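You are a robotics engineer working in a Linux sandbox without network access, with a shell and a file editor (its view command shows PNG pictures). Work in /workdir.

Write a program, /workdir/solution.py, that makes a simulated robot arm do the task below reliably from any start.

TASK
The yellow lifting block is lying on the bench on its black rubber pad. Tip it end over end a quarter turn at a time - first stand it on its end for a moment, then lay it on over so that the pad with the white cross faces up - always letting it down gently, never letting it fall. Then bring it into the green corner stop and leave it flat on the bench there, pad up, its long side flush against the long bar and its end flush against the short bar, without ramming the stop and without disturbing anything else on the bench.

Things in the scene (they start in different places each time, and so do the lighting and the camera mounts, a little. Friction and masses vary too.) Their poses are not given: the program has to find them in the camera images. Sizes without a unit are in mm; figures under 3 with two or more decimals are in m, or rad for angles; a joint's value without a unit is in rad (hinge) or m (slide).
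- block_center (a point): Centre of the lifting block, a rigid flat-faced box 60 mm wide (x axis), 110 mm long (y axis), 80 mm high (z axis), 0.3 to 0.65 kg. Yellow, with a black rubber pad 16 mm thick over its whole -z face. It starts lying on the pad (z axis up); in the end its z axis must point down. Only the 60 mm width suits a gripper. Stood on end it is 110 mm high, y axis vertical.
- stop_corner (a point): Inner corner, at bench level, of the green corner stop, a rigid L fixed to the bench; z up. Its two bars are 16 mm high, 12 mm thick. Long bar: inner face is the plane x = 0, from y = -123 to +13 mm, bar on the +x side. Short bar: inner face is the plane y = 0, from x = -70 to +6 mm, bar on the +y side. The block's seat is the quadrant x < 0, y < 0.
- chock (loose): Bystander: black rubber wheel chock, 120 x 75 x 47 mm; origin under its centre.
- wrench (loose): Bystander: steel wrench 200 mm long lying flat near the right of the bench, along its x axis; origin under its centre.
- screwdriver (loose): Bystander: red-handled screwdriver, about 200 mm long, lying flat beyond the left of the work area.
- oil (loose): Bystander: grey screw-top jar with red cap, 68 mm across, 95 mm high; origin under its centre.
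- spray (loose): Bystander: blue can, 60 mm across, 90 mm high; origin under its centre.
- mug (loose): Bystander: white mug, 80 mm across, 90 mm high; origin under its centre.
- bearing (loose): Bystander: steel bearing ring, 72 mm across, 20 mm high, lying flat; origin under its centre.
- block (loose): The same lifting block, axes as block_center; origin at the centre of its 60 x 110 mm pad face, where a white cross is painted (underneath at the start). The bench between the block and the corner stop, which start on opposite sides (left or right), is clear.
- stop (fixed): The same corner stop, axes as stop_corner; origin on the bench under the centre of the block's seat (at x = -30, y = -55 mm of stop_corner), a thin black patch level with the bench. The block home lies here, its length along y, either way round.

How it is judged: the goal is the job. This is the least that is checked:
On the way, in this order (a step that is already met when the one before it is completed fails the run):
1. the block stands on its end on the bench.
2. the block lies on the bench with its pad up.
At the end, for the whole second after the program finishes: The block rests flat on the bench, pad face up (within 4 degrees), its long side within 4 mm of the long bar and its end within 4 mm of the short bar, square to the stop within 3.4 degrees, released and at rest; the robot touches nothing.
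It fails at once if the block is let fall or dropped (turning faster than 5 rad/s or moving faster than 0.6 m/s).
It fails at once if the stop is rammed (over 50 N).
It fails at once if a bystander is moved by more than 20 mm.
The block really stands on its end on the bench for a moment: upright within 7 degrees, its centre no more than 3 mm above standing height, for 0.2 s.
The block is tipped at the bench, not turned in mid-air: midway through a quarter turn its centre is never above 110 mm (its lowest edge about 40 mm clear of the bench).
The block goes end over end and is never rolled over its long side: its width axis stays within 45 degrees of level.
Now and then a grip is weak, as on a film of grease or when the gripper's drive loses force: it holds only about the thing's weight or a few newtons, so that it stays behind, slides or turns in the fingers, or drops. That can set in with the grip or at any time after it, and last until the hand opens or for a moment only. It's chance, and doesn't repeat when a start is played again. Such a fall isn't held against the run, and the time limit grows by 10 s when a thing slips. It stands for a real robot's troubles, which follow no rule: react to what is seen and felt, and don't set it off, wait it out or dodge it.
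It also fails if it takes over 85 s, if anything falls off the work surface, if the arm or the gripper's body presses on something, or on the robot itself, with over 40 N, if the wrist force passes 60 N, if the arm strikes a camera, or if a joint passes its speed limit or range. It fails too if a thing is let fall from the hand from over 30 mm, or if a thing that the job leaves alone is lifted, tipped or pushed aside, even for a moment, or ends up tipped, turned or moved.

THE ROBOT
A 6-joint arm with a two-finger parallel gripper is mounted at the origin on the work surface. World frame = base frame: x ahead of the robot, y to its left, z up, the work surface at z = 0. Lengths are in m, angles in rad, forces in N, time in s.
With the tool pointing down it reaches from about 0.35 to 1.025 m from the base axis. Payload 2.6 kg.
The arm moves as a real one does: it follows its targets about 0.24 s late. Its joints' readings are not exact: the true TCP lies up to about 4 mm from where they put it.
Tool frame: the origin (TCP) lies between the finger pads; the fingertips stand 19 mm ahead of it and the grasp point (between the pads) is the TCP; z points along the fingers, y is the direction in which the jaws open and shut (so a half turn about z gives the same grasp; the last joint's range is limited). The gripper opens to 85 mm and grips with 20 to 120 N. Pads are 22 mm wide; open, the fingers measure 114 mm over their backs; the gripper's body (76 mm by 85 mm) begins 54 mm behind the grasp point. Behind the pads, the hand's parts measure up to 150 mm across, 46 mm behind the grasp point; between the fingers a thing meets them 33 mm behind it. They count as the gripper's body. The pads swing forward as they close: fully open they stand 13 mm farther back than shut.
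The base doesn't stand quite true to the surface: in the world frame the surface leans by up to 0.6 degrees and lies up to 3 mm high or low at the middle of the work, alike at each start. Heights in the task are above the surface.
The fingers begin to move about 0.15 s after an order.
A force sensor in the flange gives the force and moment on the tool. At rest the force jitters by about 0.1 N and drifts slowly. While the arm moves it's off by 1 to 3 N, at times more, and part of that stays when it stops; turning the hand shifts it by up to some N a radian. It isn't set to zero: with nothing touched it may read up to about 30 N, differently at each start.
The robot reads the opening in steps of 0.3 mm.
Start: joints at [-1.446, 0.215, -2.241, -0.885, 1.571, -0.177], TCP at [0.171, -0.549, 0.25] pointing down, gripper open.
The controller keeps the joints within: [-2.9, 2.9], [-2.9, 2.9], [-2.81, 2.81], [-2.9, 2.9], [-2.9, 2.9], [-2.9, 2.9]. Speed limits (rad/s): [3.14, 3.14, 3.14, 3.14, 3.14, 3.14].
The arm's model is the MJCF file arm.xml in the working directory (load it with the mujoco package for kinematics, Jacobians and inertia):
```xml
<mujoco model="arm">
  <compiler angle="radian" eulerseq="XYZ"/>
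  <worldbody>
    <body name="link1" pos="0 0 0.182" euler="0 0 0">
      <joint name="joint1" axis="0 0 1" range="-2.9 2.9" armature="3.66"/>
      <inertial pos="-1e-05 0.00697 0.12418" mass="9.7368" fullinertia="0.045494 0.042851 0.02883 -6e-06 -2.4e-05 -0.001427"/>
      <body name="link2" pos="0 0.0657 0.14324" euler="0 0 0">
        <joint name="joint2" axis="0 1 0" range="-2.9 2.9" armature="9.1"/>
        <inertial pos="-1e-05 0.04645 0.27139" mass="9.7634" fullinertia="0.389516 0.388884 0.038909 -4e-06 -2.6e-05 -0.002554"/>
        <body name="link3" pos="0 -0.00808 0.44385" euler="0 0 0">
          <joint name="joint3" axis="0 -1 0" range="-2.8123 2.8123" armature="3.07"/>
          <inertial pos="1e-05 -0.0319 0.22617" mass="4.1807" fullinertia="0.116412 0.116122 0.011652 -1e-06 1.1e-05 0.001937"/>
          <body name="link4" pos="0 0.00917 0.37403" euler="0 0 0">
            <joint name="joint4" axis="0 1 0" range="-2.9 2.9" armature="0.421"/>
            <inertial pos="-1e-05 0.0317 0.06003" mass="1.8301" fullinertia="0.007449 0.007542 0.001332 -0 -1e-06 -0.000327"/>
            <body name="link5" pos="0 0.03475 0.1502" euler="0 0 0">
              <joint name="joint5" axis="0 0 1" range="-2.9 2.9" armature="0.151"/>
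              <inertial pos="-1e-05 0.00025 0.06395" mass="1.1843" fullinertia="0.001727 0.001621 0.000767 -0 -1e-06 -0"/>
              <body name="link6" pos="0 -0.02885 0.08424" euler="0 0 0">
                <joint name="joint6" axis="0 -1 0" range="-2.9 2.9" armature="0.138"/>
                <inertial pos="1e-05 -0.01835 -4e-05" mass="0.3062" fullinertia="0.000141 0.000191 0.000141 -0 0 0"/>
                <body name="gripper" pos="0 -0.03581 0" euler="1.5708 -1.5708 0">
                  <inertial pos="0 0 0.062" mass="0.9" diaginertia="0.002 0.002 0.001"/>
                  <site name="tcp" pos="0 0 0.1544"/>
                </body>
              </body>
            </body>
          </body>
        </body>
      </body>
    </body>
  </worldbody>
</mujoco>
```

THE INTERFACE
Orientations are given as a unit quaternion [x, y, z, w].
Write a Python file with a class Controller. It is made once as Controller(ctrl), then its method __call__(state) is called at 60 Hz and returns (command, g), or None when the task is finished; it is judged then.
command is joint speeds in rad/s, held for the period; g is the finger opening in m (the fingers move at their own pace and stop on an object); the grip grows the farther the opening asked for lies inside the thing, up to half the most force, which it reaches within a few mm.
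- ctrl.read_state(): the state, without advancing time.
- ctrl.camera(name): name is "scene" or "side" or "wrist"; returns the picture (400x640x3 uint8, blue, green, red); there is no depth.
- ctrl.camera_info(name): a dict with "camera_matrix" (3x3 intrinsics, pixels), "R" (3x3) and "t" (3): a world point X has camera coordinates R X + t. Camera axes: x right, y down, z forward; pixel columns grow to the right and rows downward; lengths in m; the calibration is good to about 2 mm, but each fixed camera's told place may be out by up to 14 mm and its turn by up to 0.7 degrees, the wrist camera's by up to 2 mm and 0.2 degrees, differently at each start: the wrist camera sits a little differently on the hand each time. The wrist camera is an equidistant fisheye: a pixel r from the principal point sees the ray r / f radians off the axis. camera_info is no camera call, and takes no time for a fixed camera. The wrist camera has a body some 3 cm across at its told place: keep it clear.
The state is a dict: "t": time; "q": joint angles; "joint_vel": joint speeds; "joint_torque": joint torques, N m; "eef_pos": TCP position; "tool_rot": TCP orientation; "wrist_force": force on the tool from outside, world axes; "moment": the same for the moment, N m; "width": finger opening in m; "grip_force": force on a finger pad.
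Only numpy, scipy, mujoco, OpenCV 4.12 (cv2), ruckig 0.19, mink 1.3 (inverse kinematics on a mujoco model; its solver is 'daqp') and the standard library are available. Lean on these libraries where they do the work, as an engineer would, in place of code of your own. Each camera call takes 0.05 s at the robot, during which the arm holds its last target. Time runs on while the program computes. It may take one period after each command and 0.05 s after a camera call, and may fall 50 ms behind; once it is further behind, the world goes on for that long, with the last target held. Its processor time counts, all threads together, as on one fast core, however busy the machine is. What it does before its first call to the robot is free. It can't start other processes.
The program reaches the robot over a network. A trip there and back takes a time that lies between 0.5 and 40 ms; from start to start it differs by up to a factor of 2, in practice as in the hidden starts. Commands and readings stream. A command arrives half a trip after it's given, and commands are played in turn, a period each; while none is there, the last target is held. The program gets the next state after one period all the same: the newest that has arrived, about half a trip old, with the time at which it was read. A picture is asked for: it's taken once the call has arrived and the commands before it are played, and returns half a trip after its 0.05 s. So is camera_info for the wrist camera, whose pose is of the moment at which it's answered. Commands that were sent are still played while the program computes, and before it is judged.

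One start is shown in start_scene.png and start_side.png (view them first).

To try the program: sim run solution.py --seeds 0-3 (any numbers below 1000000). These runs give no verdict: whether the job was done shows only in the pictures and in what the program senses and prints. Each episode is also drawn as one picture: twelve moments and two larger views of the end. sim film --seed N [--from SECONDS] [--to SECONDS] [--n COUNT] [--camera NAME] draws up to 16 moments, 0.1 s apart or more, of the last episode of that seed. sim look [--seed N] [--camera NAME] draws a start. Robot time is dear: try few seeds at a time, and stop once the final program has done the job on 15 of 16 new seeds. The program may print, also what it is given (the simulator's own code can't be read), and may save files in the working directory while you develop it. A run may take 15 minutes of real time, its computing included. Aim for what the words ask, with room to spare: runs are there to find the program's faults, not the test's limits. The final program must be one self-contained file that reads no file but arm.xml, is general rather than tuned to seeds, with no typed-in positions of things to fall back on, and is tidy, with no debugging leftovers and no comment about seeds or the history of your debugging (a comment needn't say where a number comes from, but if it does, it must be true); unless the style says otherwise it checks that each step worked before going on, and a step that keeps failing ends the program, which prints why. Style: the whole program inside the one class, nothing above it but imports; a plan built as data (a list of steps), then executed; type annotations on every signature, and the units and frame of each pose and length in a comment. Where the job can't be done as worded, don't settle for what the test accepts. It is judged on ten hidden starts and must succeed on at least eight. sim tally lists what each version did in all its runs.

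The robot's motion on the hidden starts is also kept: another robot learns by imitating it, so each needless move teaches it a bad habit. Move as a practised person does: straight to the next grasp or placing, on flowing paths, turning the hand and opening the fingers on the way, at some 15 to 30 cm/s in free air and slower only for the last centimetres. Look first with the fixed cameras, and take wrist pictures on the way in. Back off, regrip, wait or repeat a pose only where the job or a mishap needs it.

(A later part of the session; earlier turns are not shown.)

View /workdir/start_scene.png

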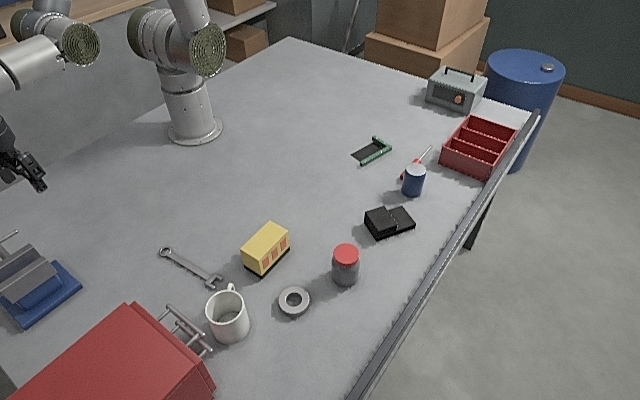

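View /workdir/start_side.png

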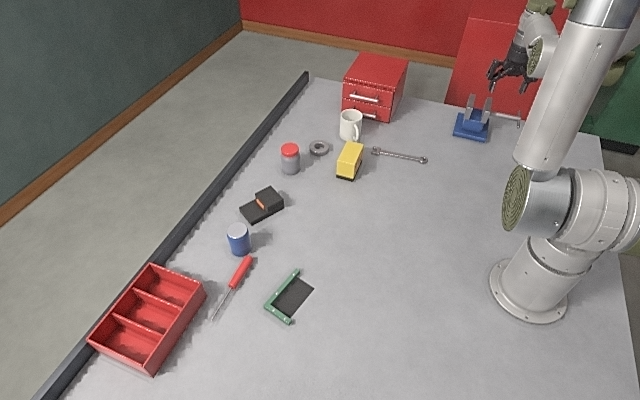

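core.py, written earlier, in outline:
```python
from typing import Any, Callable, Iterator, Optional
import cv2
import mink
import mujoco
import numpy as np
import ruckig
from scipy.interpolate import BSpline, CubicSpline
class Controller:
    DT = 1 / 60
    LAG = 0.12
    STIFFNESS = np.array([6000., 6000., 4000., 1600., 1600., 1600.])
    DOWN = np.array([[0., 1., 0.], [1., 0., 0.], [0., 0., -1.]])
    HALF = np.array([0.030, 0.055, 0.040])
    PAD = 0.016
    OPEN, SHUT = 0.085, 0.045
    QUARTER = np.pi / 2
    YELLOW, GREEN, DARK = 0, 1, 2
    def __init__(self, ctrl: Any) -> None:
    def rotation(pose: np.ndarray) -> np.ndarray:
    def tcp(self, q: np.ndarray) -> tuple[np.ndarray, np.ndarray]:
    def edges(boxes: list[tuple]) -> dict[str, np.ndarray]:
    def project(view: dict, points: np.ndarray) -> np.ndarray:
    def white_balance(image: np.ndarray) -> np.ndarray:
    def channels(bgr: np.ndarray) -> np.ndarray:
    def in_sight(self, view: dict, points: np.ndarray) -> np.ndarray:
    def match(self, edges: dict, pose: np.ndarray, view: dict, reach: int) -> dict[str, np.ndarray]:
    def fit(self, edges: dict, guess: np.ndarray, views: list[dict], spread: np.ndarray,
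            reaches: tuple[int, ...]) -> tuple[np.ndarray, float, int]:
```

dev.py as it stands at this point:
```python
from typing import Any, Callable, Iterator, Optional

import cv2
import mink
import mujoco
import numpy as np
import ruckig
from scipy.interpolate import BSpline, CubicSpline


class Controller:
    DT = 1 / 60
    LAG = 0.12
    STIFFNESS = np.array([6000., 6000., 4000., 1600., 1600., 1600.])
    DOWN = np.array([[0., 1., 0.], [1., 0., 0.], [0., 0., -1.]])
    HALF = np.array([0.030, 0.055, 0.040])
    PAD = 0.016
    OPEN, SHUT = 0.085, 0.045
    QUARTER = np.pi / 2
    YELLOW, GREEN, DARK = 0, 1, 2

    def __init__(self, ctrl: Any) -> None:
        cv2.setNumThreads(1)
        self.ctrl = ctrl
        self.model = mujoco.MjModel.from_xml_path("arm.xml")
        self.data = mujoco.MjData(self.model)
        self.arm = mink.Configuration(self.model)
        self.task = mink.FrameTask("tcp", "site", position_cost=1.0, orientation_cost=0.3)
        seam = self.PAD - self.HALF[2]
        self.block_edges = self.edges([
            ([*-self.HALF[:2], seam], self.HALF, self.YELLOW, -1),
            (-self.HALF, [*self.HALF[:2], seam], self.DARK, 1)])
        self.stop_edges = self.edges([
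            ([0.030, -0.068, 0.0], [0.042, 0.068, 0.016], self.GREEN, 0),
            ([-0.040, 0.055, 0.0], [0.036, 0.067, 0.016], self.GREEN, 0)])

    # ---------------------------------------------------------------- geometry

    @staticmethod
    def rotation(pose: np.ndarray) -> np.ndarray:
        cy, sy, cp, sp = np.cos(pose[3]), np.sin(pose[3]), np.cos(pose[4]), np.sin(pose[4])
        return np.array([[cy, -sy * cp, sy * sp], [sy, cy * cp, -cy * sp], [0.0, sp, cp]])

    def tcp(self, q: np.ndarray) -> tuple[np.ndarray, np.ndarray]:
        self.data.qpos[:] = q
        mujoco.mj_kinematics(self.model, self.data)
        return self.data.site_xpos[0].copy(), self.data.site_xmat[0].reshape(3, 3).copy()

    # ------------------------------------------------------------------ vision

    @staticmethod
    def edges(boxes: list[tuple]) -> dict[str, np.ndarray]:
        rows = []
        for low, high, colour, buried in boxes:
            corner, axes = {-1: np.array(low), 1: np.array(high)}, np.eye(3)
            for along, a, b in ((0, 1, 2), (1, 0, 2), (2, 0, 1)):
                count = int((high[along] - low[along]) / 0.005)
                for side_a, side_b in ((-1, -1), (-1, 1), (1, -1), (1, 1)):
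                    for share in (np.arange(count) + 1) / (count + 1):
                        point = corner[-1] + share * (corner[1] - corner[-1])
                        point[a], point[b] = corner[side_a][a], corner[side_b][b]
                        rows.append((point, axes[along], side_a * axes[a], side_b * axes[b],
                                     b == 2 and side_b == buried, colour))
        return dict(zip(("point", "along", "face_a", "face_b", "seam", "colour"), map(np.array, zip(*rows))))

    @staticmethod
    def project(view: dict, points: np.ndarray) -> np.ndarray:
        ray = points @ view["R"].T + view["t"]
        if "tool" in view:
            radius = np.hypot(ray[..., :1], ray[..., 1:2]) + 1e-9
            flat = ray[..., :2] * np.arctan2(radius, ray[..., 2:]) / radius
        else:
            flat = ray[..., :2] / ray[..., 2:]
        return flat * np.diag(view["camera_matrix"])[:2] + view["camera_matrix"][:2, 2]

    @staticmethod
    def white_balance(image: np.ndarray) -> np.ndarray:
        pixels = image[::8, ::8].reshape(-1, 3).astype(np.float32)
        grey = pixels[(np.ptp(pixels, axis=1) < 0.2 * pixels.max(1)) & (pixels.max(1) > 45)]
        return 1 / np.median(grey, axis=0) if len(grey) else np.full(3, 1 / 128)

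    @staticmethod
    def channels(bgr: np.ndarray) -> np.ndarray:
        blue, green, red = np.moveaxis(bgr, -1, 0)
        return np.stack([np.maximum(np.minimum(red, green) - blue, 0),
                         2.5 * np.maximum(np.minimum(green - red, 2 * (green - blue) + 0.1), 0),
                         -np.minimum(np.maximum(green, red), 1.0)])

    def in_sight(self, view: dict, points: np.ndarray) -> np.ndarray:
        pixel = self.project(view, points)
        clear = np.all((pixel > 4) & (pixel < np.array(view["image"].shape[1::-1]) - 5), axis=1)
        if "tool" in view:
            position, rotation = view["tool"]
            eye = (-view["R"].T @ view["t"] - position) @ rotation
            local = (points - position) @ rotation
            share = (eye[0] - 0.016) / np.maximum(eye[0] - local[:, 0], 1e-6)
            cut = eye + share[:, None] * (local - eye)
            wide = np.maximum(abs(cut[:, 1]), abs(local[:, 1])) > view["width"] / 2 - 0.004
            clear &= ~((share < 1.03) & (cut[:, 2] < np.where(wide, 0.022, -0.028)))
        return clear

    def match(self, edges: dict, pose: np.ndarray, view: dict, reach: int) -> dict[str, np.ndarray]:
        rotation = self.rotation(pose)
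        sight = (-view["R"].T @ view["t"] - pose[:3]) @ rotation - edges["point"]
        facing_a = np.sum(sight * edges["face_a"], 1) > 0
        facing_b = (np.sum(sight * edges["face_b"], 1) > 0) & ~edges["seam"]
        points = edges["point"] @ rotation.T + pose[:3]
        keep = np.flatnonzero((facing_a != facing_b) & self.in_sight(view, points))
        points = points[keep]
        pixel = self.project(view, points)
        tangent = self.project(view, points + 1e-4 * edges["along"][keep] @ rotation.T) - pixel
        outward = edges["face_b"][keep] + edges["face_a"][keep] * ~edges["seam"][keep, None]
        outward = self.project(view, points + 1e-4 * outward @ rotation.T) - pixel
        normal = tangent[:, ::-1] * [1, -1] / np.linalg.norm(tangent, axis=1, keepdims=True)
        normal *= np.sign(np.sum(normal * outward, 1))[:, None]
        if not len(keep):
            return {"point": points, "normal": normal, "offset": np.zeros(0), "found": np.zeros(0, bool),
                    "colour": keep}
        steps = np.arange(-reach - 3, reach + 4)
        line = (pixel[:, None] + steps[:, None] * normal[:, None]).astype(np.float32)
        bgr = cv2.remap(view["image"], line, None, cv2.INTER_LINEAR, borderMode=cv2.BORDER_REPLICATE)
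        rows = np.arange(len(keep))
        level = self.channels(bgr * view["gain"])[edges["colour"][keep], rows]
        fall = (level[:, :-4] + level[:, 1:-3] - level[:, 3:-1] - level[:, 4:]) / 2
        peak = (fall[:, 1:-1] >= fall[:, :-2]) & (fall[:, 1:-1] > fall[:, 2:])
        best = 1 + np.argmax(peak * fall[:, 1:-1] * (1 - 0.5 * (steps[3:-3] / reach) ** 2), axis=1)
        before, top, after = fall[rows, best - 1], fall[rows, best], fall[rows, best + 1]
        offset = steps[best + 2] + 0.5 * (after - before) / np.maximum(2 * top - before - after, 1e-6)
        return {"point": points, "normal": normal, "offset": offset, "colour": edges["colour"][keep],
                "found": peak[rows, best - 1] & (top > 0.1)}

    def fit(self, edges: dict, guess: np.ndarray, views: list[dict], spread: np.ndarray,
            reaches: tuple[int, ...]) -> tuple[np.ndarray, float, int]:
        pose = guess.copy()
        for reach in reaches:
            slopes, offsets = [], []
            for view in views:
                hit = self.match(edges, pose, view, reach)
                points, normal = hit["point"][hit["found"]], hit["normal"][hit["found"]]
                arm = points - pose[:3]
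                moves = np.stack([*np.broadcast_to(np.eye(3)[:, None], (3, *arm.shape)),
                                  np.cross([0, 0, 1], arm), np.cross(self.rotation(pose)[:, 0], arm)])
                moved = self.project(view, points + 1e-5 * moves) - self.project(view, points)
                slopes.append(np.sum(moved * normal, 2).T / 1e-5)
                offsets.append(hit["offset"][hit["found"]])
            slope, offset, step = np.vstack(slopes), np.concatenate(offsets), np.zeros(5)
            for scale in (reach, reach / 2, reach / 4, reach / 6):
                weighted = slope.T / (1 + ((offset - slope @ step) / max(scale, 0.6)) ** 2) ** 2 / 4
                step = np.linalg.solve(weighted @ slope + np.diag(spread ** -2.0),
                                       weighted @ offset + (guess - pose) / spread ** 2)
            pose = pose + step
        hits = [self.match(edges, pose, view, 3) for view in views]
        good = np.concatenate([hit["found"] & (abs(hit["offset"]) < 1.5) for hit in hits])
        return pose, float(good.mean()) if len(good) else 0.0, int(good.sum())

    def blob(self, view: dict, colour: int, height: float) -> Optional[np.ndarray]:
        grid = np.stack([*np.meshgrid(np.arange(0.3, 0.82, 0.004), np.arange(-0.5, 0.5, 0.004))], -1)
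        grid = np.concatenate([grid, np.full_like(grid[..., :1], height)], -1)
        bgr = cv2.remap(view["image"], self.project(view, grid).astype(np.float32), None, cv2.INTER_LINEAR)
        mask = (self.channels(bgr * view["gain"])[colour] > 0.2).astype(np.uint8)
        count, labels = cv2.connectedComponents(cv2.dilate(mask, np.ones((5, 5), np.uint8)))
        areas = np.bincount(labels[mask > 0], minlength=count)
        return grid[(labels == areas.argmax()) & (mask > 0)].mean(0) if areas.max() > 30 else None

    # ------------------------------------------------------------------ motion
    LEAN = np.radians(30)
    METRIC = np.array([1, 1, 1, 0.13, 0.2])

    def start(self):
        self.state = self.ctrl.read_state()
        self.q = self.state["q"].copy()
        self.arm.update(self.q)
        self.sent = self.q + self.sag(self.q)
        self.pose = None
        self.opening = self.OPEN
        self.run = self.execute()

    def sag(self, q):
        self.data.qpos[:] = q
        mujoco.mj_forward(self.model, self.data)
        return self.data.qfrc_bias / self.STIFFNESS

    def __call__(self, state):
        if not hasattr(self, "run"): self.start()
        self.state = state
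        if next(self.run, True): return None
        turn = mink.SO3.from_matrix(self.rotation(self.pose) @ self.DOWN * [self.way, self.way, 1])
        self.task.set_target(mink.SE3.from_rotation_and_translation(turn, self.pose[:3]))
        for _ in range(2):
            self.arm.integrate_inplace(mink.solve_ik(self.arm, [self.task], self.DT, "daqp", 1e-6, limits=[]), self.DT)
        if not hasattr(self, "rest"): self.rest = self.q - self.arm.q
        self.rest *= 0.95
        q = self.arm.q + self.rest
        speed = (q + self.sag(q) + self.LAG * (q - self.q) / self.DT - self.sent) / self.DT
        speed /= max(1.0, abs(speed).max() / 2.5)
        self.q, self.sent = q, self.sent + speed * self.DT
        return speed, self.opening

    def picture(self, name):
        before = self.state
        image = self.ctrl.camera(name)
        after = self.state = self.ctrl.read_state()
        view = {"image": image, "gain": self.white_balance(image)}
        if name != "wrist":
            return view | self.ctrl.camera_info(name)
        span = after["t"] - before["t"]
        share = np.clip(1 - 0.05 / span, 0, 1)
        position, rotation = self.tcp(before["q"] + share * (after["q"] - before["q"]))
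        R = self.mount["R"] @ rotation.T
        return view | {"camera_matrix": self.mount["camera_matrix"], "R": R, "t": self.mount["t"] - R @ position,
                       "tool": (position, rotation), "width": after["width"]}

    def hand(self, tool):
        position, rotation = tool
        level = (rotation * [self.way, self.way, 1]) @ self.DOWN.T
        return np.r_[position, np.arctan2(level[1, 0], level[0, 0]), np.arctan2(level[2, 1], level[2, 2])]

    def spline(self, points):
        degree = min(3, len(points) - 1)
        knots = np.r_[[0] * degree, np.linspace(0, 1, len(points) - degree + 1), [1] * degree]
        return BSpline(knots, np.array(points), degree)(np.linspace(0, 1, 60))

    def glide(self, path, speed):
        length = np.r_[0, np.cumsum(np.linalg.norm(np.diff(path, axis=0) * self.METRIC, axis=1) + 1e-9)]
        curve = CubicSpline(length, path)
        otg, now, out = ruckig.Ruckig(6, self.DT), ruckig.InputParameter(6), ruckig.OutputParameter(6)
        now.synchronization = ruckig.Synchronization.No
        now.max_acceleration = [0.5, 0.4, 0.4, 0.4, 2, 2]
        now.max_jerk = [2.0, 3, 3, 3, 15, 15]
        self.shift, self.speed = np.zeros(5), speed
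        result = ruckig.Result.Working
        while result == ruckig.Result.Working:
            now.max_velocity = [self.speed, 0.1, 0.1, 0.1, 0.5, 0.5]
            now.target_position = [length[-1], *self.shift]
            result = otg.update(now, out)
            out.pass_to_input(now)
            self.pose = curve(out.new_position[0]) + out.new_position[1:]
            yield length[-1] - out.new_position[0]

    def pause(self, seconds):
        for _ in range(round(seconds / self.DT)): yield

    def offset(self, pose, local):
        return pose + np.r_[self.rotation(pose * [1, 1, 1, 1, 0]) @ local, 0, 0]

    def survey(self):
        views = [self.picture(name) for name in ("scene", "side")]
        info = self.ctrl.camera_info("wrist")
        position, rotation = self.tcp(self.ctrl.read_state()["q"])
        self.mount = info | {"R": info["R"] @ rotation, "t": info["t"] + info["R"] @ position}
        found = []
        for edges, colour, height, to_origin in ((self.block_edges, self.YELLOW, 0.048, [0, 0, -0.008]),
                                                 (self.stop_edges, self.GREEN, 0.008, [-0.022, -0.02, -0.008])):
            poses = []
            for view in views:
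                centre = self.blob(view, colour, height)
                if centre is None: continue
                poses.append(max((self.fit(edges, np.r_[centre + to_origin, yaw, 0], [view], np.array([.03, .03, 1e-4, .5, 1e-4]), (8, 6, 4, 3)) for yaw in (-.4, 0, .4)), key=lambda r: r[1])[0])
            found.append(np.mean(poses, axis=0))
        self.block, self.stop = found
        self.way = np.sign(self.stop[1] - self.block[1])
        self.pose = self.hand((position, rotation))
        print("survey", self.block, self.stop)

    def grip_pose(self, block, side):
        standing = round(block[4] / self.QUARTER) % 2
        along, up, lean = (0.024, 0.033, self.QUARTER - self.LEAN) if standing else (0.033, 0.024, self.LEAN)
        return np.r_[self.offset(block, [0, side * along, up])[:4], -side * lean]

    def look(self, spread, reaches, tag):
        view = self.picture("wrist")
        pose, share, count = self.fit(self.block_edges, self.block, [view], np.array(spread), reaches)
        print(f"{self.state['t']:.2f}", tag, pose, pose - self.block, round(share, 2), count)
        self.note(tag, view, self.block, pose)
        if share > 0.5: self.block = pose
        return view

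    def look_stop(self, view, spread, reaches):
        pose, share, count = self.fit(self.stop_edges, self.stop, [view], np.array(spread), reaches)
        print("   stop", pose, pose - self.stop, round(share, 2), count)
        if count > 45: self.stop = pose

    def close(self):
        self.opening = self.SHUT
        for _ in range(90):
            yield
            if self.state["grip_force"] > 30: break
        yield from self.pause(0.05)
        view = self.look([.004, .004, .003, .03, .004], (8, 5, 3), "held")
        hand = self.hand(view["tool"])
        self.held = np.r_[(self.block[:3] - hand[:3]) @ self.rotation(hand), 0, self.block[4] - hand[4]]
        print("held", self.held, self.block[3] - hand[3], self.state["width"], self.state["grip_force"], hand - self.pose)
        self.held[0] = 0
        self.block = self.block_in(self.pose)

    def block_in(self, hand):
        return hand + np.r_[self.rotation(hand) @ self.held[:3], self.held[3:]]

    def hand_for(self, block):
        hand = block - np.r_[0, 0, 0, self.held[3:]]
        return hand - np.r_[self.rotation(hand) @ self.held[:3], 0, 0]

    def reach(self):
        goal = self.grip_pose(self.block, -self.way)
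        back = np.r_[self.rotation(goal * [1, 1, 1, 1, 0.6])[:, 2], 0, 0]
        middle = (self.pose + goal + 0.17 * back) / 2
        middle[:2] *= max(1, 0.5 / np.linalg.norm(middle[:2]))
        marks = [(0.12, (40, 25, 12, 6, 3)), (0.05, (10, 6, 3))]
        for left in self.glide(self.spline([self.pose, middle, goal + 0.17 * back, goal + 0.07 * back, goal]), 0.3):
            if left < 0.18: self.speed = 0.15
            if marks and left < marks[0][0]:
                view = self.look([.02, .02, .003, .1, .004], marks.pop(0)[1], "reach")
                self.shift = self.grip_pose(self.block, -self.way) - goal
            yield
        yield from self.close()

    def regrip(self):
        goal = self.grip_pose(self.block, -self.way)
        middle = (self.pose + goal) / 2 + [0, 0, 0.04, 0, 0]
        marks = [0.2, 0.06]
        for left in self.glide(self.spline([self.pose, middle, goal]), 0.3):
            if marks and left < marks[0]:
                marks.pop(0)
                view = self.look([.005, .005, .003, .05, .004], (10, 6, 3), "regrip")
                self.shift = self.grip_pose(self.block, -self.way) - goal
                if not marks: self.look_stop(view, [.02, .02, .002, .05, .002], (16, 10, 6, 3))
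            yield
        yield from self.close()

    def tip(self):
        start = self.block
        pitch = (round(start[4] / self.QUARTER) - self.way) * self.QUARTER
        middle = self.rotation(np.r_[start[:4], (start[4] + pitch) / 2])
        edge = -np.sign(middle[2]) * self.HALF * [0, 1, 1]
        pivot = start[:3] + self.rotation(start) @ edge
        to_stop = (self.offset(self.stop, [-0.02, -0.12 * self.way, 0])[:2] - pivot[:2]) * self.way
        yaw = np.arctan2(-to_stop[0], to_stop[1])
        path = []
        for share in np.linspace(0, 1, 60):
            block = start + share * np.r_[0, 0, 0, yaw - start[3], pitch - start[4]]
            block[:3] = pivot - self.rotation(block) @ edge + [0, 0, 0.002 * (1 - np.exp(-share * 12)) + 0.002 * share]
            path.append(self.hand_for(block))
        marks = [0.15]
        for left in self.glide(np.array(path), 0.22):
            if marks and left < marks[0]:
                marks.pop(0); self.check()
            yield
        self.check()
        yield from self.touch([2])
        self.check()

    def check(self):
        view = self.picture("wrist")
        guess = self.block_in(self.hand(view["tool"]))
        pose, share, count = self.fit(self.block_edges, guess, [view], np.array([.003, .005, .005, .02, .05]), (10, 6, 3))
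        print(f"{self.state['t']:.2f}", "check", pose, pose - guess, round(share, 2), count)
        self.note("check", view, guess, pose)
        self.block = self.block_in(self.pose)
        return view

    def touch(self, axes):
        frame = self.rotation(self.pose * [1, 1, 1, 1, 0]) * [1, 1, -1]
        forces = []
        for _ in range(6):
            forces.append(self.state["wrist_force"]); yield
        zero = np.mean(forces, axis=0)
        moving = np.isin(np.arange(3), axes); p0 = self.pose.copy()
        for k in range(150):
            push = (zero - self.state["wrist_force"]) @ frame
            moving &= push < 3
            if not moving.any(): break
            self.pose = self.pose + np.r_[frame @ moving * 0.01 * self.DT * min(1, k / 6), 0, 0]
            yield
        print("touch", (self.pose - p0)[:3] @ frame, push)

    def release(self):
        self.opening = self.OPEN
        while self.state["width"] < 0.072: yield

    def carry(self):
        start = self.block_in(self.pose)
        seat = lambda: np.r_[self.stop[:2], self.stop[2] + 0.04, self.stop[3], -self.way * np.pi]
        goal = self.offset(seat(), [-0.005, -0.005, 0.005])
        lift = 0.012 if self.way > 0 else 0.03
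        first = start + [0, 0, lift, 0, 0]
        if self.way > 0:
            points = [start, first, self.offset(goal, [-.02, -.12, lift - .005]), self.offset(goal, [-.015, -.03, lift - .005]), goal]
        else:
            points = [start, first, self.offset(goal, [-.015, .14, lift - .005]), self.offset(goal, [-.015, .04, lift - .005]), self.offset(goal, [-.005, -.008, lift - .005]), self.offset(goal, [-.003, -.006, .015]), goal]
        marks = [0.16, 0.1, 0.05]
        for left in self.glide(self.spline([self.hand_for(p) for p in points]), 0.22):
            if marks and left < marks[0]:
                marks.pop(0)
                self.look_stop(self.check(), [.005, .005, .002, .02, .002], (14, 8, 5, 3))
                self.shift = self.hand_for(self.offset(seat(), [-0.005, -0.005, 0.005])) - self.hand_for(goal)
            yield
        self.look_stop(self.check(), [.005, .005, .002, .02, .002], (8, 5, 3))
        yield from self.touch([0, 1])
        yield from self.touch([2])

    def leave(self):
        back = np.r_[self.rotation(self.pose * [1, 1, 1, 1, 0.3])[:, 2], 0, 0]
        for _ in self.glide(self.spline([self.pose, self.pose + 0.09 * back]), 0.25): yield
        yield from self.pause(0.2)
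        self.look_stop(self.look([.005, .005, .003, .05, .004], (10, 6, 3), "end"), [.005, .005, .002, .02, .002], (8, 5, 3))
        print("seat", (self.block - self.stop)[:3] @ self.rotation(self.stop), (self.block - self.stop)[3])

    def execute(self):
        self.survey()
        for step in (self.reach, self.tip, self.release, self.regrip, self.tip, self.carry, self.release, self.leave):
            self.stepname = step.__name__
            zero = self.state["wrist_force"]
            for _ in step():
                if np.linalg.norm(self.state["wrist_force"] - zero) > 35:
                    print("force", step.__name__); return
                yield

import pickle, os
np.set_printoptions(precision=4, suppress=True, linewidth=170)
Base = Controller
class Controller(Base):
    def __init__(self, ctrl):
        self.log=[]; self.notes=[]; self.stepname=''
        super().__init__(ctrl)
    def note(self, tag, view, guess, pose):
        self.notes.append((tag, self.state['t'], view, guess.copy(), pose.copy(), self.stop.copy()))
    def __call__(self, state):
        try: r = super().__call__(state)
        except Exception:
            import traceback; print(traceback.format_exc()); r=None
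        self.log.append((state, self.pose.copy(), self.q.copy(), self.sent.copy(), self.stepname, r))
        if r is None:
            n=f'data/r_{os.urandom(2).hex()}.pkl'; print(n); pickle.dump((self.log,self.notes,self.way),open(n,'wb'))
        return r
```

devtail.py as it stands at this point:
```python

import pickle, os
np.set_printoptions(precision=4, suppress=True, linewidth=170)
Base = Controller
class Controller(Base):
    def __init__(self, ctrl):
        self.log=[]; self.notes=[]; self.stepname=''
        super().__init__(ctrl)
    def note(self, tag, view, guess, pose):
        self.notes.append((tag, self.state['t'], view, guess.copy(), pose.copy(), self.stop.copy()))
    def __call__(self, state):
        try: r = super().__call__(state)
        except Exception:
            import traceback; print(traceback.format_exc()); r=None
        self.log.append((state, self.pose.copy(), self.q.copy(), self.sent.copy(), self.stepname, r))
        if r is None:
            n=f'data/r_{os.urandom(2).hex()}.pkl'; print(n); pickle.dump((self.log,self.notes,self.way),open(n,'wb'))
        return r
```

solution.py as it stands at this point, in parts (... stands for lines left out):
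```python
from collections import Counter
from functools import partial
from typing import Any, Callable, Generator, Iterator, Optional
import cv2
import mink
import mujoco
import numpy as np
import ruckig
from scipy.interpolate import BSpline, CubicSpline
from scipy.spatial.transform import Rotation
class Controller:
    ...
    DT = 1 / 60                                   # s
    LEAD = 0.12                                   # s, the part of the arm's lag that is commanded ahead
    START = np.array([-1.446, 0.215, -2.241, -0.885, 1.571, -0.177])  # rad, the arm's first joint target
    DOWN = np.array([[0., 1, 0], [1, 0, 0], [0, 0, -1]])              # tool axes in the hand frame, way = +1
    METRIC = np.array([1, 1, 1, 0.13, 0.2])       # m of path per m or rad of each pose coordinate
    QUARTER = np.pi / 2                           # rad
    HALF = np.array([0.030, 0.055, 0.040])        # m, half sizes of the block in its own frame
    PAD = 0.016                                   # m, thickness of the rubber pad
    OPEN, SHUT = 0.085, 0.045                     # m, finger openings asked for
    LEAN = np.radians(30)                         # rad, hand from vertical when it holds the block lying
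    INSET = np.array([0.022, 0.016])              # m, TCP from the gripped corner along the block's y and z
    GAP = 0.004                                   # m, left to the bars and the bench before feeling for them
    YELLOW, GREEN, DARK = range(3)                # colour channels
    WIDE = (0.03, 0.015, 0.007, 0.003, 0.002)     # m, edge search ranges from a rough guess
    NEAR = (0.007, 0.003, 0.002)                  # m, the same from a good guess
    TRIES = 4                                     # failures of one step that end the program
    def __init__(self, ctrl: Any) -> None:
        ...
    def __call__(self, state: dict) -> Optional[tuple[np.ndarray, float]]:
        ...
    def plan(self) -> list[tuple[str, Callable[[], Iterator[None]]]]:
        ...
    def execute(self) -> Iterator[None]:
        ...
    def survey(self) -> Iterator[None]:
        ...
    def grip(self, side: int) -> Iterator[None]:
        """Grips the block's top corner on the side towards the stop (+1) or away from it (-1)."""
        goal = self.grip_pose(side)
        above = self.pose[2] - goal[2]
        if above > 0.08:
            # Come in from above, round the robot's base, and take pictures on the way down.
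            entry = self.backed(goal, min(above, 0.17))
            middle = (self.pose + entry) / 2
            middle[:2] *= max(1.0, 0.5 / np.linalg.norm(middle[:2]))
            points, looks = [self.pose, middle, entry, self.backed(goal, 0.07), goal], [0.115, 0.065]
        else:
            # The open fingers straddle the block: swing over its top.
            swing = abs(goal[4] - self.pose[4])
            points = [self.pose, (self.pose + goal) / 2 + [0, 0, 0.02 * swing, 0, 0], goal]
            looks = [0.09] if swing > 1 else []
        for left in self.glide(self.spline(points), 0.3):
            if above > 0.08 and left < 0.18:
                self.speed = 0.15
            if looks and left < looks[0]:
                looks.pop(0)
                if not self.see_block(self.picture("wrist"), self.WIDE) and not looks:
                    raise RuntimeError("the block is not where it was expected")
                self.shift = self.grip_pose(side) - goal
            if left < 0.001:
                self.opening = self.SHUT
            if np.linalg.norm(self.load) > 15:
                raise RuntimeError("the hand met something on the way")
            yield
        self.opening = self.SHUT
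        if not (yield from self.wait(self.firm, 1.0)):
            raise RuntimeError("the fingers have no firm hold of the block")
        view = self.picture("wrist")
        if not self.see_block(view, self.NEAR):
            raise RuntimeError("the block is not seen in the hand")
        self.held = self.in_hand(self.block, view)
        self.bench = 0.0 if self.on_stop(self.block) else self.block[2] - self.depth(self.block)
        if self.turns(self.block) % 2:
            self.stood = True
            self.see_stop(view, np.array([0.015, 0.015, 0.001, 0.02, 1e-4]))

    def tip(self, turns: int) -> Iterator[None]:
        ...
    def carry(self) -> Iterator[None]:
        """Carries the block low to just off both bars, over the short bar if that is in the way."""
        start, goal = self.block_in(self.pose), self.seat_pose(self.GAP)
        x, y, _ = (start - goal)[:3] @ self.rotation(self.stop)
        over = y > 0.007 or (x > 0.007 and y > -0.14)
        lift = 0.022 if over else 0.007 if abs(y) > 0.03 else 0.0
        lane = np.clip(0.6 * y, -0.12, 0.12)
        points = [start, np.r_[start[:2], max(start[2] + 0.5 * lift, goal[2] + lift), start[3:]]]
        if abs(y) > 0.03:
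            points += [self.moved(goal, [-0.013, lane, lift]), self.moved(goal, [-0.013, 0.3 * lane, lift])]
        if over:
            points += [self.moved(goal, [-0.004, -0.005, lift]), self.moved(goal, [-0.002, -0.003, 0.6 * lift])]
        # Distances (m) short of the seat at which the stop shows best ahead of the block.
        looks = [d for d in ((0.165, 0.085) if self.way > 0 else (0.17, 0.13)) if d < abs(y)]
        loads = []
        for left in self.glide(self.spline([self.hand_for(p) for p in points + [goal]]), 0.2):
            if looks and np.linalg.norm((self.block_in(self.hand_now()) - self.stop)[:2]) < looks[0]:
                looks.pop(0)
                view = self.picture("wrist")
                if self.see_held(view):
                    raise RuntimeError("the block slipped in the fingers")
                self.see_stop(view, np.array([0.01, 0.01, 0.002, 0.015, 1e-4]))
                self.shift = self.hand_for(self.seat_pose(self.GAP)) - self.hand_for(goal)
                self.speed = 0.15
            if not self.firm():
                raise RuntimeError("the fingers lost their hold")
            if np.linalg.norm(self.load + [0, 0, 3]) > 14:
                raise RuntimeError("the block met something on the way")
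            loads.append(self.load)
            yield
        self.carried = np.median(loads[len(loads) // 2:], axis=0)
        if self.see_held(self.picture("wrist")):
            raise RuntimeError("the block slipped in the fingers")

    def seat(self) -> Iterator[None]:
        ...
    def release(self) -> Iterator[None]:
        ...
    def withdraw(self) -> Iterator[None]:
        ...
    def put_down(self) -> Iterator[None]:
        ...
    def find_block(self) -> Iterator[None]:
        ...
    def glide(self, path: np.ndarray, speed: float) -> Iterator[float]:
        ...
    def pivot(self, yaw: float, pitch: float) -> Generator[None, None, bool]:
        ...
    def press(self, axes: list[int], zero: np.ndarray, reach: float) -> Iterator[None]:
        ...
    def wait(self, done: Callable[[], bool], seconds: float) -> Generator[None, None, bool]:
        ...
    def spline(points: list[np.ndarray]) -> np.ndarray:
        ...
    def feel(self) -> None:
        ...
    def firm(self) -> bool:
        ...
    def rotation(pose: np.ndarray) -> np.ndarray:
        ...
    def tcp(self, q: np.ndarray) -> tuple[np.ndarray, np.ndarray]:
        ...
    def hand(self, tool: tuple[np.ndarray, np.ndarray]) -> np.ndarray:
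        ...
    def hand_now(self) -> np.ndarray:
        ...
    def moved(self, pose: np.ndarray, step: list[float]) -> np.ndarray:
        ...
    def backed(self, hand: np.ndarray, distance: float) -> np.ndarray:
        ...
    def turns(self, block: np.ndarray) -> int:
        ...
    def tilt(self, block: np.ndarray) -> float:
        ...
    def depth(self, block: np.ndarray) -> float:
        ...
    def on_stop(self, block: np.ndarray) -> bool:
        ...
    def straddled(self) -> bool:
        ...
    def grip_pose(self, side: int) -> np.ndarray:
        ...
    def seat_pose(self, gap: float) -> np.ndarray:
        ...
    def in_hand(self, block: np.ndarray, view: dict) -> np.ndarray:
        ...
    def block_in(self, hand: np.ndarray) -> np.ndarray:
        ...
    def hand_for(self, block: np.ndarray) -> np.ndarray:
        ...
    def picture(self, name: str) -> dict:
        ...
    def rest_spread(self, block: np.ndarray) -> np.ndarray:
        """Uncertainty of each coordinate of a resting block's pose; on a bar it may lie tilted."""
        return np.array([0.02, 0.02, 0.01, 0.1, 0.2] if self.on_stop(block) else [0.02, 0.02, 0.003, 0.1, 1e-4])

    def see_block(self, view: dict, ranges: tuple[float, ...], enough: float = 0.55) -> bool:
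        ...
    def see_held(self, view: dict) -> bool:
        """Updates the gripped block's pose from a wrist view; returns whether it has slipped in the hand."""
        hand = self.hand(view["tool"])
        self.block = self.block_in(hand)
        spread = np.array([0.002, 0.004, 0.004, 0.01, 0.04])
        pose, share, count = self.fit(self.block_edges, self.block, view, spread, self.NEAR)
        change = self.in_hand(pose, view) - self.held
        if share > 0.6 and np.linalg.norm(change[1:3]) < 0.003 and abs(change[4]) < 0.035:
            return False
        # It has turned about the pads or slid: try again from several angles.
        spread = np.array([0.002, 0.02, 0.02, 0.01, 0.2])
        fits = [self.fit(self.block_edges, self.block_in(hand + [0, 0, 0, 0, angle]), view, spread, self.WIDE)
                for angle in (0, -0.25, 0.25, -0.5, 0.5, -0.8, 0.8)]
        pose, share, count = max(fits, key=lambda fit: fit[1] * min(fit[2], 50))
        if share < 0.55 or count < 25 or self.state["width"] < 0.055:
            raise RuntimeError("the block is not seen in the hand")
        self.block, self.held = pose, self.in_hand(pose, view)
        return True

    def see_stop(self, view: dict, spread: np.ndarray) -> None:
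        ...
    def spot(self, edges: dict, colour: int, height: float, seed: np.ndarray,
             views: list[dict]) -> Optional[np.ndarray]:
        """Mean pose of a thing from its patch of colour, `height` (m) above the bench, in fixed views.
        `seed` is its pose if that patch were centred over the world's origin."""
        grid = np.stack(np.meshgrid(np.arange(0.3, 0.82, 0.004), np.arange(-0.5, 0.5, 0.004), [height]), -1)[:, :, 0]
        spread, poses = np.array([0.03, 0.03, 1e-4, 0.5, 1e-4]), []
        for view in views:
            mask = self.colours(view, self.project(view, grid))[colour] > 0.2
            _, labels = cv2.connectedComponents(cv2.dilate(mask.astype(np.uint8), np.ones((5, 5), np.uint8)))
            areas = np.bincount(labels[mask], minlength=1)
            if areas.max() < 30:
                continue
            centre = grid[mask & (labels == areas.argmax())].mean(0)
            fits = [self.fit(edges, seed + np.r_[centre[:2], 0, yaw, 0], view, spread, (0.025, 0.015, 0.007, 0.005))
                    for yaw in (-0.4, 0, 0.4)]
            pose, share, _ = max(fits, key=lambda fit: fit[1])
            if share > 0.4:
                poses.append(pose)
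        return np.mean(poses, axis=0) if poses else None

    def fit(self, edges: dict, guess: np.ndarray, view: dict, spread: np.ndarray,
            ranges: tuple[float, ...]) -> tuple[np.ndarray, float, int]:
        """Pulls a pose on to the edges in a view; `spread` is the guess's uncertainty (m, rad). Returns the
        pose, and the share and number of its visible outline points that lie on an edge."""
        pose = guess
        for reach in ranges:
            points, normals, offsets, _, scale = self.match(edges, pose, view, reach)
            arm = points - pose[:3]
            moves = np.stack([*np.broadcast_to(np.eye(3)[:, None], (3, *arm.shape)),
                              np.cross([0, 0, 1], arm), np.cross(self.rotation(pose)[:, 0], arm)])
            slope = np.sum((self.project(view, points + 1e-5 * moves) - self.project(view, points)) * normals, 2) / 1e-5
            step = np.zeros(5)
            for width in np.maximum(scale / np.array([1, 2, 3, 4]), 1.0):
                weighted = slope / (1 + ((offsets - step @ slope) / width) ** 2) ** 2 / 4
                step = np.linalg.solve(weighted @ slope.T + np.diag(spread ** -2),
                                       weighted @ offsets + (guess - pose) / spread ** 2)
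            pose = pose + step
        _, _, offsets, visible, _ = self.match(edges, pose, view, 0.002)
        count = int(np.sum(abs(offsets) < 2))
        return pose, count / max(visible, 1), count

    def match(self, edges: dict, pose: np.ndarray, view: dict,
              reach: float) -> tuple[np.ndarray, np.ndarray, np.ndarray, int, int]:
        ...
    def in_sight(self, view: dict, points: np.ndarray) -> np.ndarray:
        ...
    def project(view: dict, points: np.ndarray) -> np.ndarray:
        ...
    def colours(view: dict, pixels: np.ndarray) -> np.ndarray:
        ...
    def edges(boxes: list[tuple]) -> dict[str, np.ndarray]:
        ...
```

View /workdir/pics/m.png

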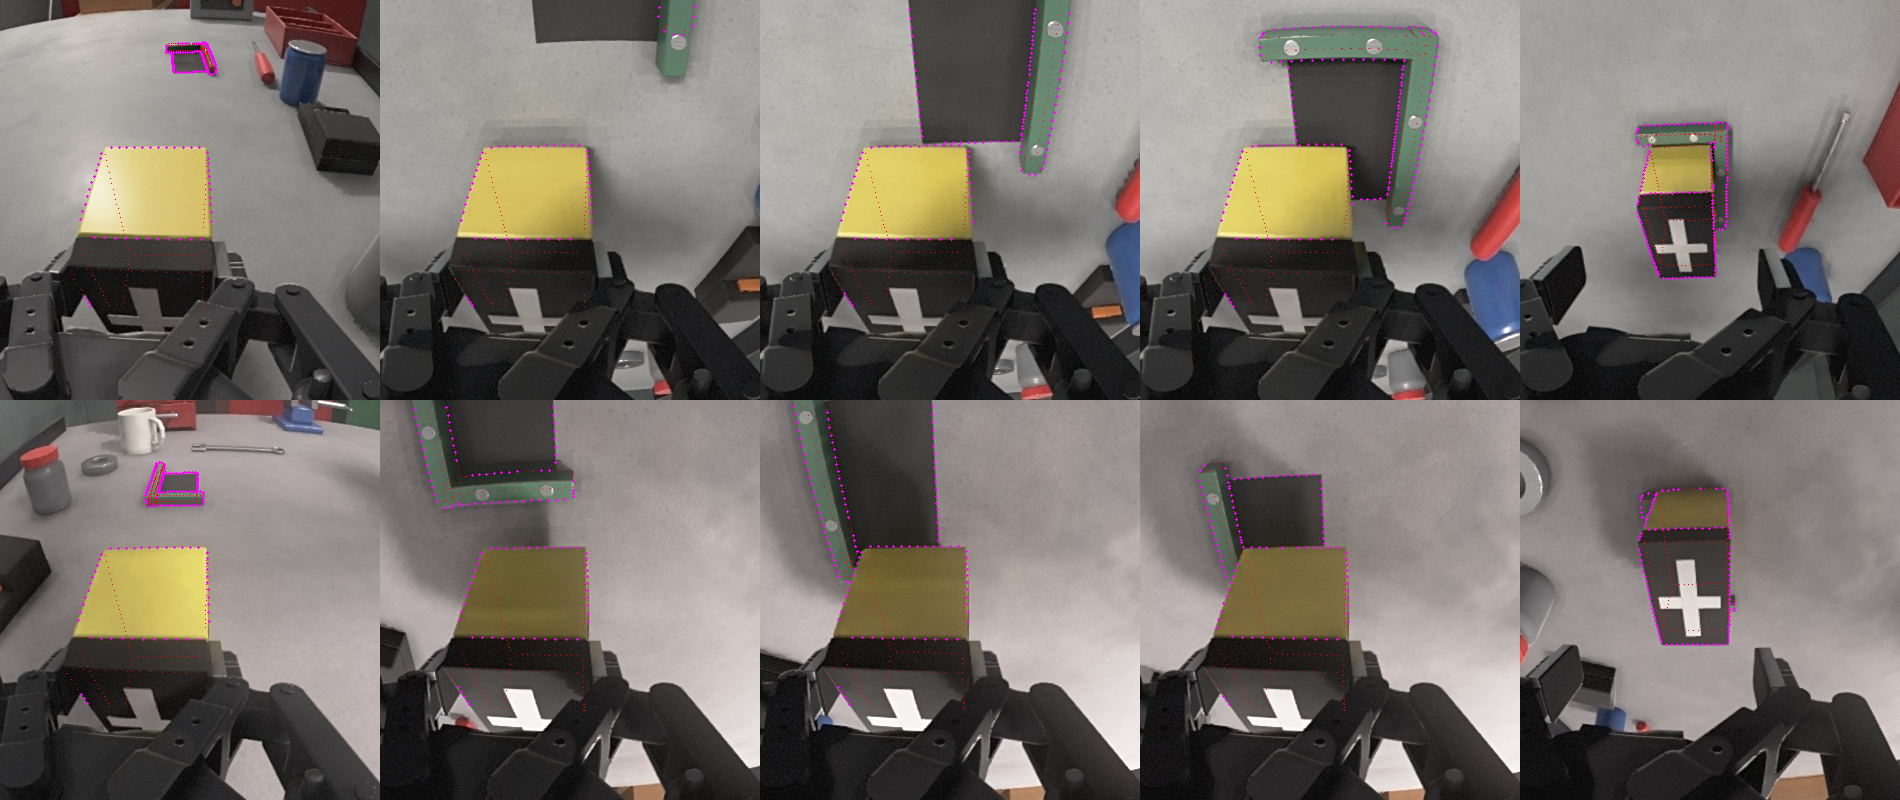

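```bash
cd /workdir; python - <<'E'
s=open('solution.py').read()
def rep(a,b):
    global s
    assert s.count(a)==1,(a,s.count(a)); s=s.replace(a,b)
rep('''        spread = np.array([0.002, 0.004, 0.004, 0.01, 0.04])
        pose, share''','''        # The likeliest slip is a turn about the pads, which also swings the block's centre.
        spread = np.diag([0.001, 0.001, 0.001, 0.01, 0.05])
        spread[:3, 4] = 0.05 * np.cross(self.rotation(hand)[:, 0], (self.block - hand)[:3])
        pose, share''')
rep('''        # It has turned about the pads or slid: try again from several angles.
        spread = np.array([0.002, 0.02, 0.02, 0.01, 0.2])
''','''        spread = spread * [2, 6, 6, 1, 4]
''')
rep("np.array([0.02, 0.02, 0.01, 0.1, 0.2] if","np.diag([0.02, 0.02, 0.01, 0.1, 0.2] if")
rep("np.array([0.015, 0.015, 0.001, 0.02, 1e-4])","np.diag([0.015, 0.015, 0.001, 0.02, 1e-4])")
rep("np.array([0.01, 0.01, 0.002, 0.015, 1e-4])","np.diag([0.01, 0.01, 0.002, 0.015, 1e-4])")
rep("np.array([0.03, 0.03, 1e-4, 0.5, 1e-4])","np.diag([0.03, 0.03, 1e-4, 0.5, 1e-4])")
rep('''        pose = guess
''','''        pose, prior = guess, np.linalg.inv(spread @ spread.T)
''')
rep('''                step = np.linalg.solve(weighted @ slope.T + np.diag(spread ** -2),
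                                       weighted @ offsets + (guess - pose) / spread ** 2)''','''                step = np.linalg.solve(weighted @ slope.T + prior, weighted @ offsets + prior @ (guess - pose))''')
rep('''`spread` is the guess's uncertainty (m, rad). Returns the
        pose, and the share''','''the columns of `spread` are the guess's likely errors
        (m, rad). Returns the pose, and the share''')
open('solution.py','w').write(s)
E
cat > devtail.py <<'E'

import pickle, os
np.set_printoptions(precision=4, suppress=True, linewidth=170)
Base = Controller
class Controller(Base):
    def __init__(self, ctrl):
        self.log=[]; self.notes=[]; self.stepname=''; self.t0=0; self.count=Counter(); self.lastfit=None
        super().__init__(ctrl)
        for n in 'grip tip carry seat release withdraw put_down'.split(): setattr(self,n,self.wrap(n,getattr(self,n)))
    def wrap(self,n,f):
        def g(*a):
            self.count[n]+=1; self.stepname=n+str(self.count[n]); self.t0=self.state['t']
            yield from f(*a)
        return g
    def say(self,*a):
        if VERBOSE: print(f"{self.state['t']:.2f}",self.stepname,*a)
    def fit(self,*a):
        r=super().fit(*a); self.lastfit=r; return r
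    def note(self, tag, view):
        self.notes.append((tag, self.state['t'], view, self.block.copy(), self.block.copy(), self.stop.copy()))
    def see_block(self,view,*a):
        b=self.block.copy(); r=super().see_block(view,*a); self.note('block',view)
        self.say('block',r,self.lastfit[0],self.lastfit[0]-b,'%.2f %d'%self.lastfit[1:])
        if self.stepname.startswith('withdraw'):
            e=self.block-self.seat_pose(0); print('END way',self.way,'gaps',-(e[:3]@self.rotation(self.stop))*1e3,'yaw deg %.2f'%np.degrees(e[3]),'fit %.2f %d'%self.lastfit[1:])
        return r
    def see_held(self,view):
        h=self.held.copy(); self.note('held',view); r=super().see_held(view); self.notes.pop(); self.note('held',view)
        self.say('held',r,self.block,(self.in_hand(self.block if r else self.lastfit[0],view)-h),'%.2f %d'%self.lastfit[1:],'shift %.4f'%self.shift[2]); return r
    def see_stop(self,view,sp):
        b=self.stop.copy(); super().see_stop(view,sp); self.notes.pop(); self.note('stop',view); self.say('stop',self.stop,self.lastfit[0]-b,'%.2f %d'%self.lastfit[1:])
    def press(self,axes,*a):
        p=self.pose.copy(); yield from super().press(axes,*a); self.say('press',axes,(self.pose-p)[:3]@self.rotation(p*[1,1,1,1,0]),self.load)
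    def __call__(self, state):
        try: r = super().__call__(state)
        except Exception:
            import traceback; print(traceback.format_exc()); r=None
        if r is not None:
            for name,a,b,g in FAULTS:
                if self.stepname==name and a<state['t']-self.t0<b and self.opening==self.SHUT: r=(r[0],g)
        self.log.append((state, self.pose.copy(), self.load.copy(), self.sent.copy(), self.stepname, r, self.shift.copy()))
        if r is None:
            n=f'data/r_{os.urandom(2).hex()}.pkl'; print(n); pickle.dump((self.log,self.notes,self.way),open(n,'wb'))
        return r
E
mk(){ (cat solution.py; echo "VERBOSE=$1; FAULTS=$2"; cat devtail.py) > dev.py; }; declare -f mk > mk.sh; mk 1 []; sed -i 's/from core/from solution/' show.py; sim run dev.py --seeds 0-1
```

```text
seed 0: ran (30.12 s, 0.46 s of it while the program computed)
  peaks (forces smoothed over 0.04 s; joint_speed as a share of its limit): {'wrist_N': 29.07, 'joint_speed': 0.55}
  printed:
    2.48 grip1 block True [ 0.5713 -0.2754  0.04   -0.2685 -0.    ] [ 0.011  -0.0116  0.      0.024   0.    ] 0.82 97
    2.84 grip1 block True [ 0.5719 -0.2761  0.0403 -0.2748 -0.    ] [ 0.0005 -0.0007  0.0003 -0.0063 -0.    ] 1.00 66
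    3.88 grip1 block True [ 0.5729 -0.276   0.0388 -0.2641 -0.    ] [ 0.001   0.0001 -0.0015  0.0107  0.    ] 1.00 46
    6.39 tip1 held False [ 0.5884 -0.1786  0.058   0.0035 -1.5621] [ 0.      0.0005 -0.0006  0.      0.0013] 1.00 46 shift 0.0069
    6.39 tip1 press [2] [0. 0. 0.] [ 4.2891 -1.4899  4.9785]
    8.19 grip2 block True [ 0.588  -0.1798  0.0546  0.0131 -1.5708] [-0.0004 -0.0012 -0.0034  0.0096 -0.0087] 1.00 62
    9.16 grip2 block True [ 0.5882 -0.1798  0.0531  0.0107 -1.5708] [ 0.0002  0.     -0.0015 -0.0024 -0.    ] 0.89 54
    9.16 grip2 stop [ 0.5818  0.2892 -0.0002  0.1302  0.    ] [ 0.0078 -0.0095 -0.0002  0.0147  0.    ] 0.73 125
    9.82 tip2 held False [ 0.5884 -0.1793  0.0533  0.0122 -1.5916] [-0.0001  0.0005 -0.0002  0.      0.0108] 0.89 54 shift 0.0019
    12.23 tip2 held True [ 0.5908 -0.0864  0.0429  0.0188 -3.0839] [ 0.0001  0.0015 -0.0025  0.      0.0446] 0.10 12 shift 0.0070
    13.28 tip2 held False [ 0.5876 -0.0852  0.0421  0.0151 -3.1438] [-0.0001  0.0004 -0.0002  0.      0.0067] 0.95 60 shift 0.0070
    13.90 tip2 press [2] [ 0.     0.    -0.006] [-3.521   1.3896  3.0547]
    13.9 s: could not carry the block to the stop: the block met something on the way
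    14.30 put_down1 held False [ 0.5878 -0.0842  0.042   0.0181 -3.1446] [-0.0001  0.0006 -0.0002  0.      0.0103] 0.90 57 shift 0.0000
    14.30 put_down1 press [2] [0. 0. 0.] [-8.4181  3.2024 13.4771]
    14.68 put_down1 block True [ 0.5882 -0.0826  0.0427  0.0263 -3.1416] [0.0004 0.0015 0.0006 0.0082 0.003 ] 0.79 63
    15.45 grip3 block True [ 0.5894 -0.0827  0.0431  0.0364 -3.1416] [ 0.0012 -0.0001  0.0005  0.01   -0.    ] 0.85 52
    16.97 carry2 held False [ 0.5765  0.1263  0.0495  0.1075 -3.144 ] [-0.0004  0.0003 -0.0006  0.      0.013 ] 0.92 56 shift 0.0000
    16.97 carry2 stop [ 0.5818  0.2892 -0.0002  0.1302  0.    ] [ 0.0003  0.0167 -0.0002  0.0019 -0.    ] 0.46 12
    17.49 carry2 held False [ 0.5733  0.2071  0.0499  0.1266 -3.1432] [ 0.0003  0.0009 -0.0008  0.      0.0223] 0.85 52 shift 0.0000
    17.49 carry2 stop [0.5808 0.3057 0.0028 0.146  0.    ] [-0.0009  0.0164  0.003   0.0157 -0.    ] 0.89 74
    18.1 s: could not carry the block to the stop: the block met something on the way
    18.43 put_down2 held True [ 0.5785  0.2937  0.0675  0.1472 -3.4279] [-0.0001 -0.008   0.0147  0.     -0.2732] 0.09 5 shift 0.0030
    19.26 put_down2 held False [ 0.5805  0.2874  0.0619  0.1516 -3.3114] [ 0.0001  0.0006 -0.0006  0.      0.0204] 0.81 47 shift 0.0010
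    20.66 put_down2 press [2] [0. 0. 0.] [1.6579 2.6281 4.533 ]
    21.04 put_down2 block False [ 0.5869  0.2817  0.0511  0.1891 -3.1416] [ 0.0064 -0.0057 -0.0108  0.0375  0.1698] 0.58 44
    22.9 s: could not find the block again: the cameras do not show it resting on the bench
    23.32 put_down3 block False [ 0.5855  0.2882  0.0618  0.1542 -3.1416] [ 0.005   0.0008 -0.      0.0026  0.1698] 0.29 20
    24.7 s: could not find the block again: the cameras do not show it resting on the bench
    25.15 put_down4 block False [ 0.5856  0.2882  0.0621  0.1526 -3.1416] [0.005  0.0008 0.0002 0.001  0.1698] 0.31 21
    26.5 s: could not find the block again: the cameras do not show it resting on the bench
    26.98 put_down5 block False [ 0.5856  0.2882  0.062   0.1525 -3.1416] [0.005  0.0008 0.0001 0.0009 0.1698] 0.31 21
    28.4 s: could not find the block again: the cameras do not show it resting on the bench
    giving up: 'find the block again' failed 4 times
    data/r_a5dc.pkl
seed 1: ran (20.07 s, 0.08 s of it while the program computed)
  peaks (forces smoothed over 0.04 s; joint_speed as a share of its limit): {'wrist_N': 23.07, 'joint_speed': 0.47}
  printed:
    3.63 grip1 block True [0.5464 0.2477 0.0372 0.2784 0.    ] [ 0.001   0.0073 -0.0028  0.0122  0.    ] 0.58 64
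    3.99 grip1 block True [ 0.5435  0.2487  0.0425  0.2825 -0.    ] [-0.0029  0.0011  0.0053  0.0042 -0.    ] 1.00 68
    5.03 grip1 block True [ 0.5449  0.2487  0.0418  0.2688 -0.    ] [ 0.0014  0.     -0.0007 -0.0137  0.    ] 1.00 46
    7.46 tip1 held False [0.5593 0.1531 0.0595 0.0286 1.5574] [ 0.0003  0.0014 -0.0008  0.      0.0337] 0.78 36 shift 0.0040
    7.62 tip1 press [2] [ 0.      0.     -0.0006] [-2.3777 -2.7406  1.8738]
    9.43 grip2 block True [0.5598 0.1554 0.0556 0.0343 1.5708] [ 0.0005  0.0024 -0.0039  0.0057  0.0134] 0.98 60
    10.39 grip2 block True [0.5604 0.1548 0.0542 0.0352 1.5708] [ 0.0006 -0.0007 -0.0014  0.0009 -0.    ] 0.90 55
    10.39 grip2 stop [ 0.5642 -0.212  -0.0005 -0.0489  0.    ] [ 0.002   0.0065 -0.0005  0.0104  0.    ] 0.75 129
    12.81 tip2 held False [ 0.5625  0.0593  0.0425 -0.02    3.1265] [ 0.0001  0.0006 -0.0004  0.      0.0102] 0.84 51 shift 0.0015
    12.81 tip2 press [2] [0. 0. 0.] [-1.6878 -3.8817  6.1108]
    13.84 carry1 held False [ 0.5531 -0.044   0.0631 -0.0388  3.1465] [-0.0001  0.0004 -0.0006  0.      0.004 ] 0.87 53 shift 0.0000
    13.84 carry1 stop [ 0.5642 -0.2069  0.0006 -0.0478  0.    ] [-0.      0.0052  0.0011  0.0011  0.    ] 0.55 46
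    14.04 carry1 held False [ 0.5513 -0.0799  0.0634 -0.0436  3.1463] [-0.0001  0.0005 -0.0006  0.      0.0061] 0.92 56 shift 0.0011
    14.04 carry1 stop [ 0.564  -0.2105  0.0007 -0.0438  0.    ] [-0.0002 -0.0036  0.0001  0.004   0.    ] 0.61 66
    15.33 carry1 held False [ 0.5576 -0.2169  0.0444 -0.0454  3.1439] [ 0.0002  0.     -0.0001  0.     -0.002 ] 0.90 55 shift 0.0012
    17.38 seat1 press [1, 0, 2] [ 0.0004  0.0046 -0.0078] [-12.7829  -3.273   10.7016]
    17.43 seat1 held False [ 0.5629 -0.21    0.0409 -0.0451  3.1369] [ 0.     -0.0003 -0.0006  0.     -0.0056] 0.87 53 shift 0.0012
    18.68 withdraw1 block True [ 0.5628 -0.2094  0.0392 -0.0398  3.1416] [-0.0001  0.0006 -0.0017  0.0053  0.0047] 0.98 119
    END way -1 gaps [ 1.1994 -1.0562  1.5166] yaw deg 0.23 fit 0.98 119
    the block is seated in the corner stop, pad up
    data/r_a813.pkl
seed 0 drawn, picture: /workdir/pics/film_26_0.png
seed 1 drawn, picture: /workdir/pics/film_26_1.png
2 run
```

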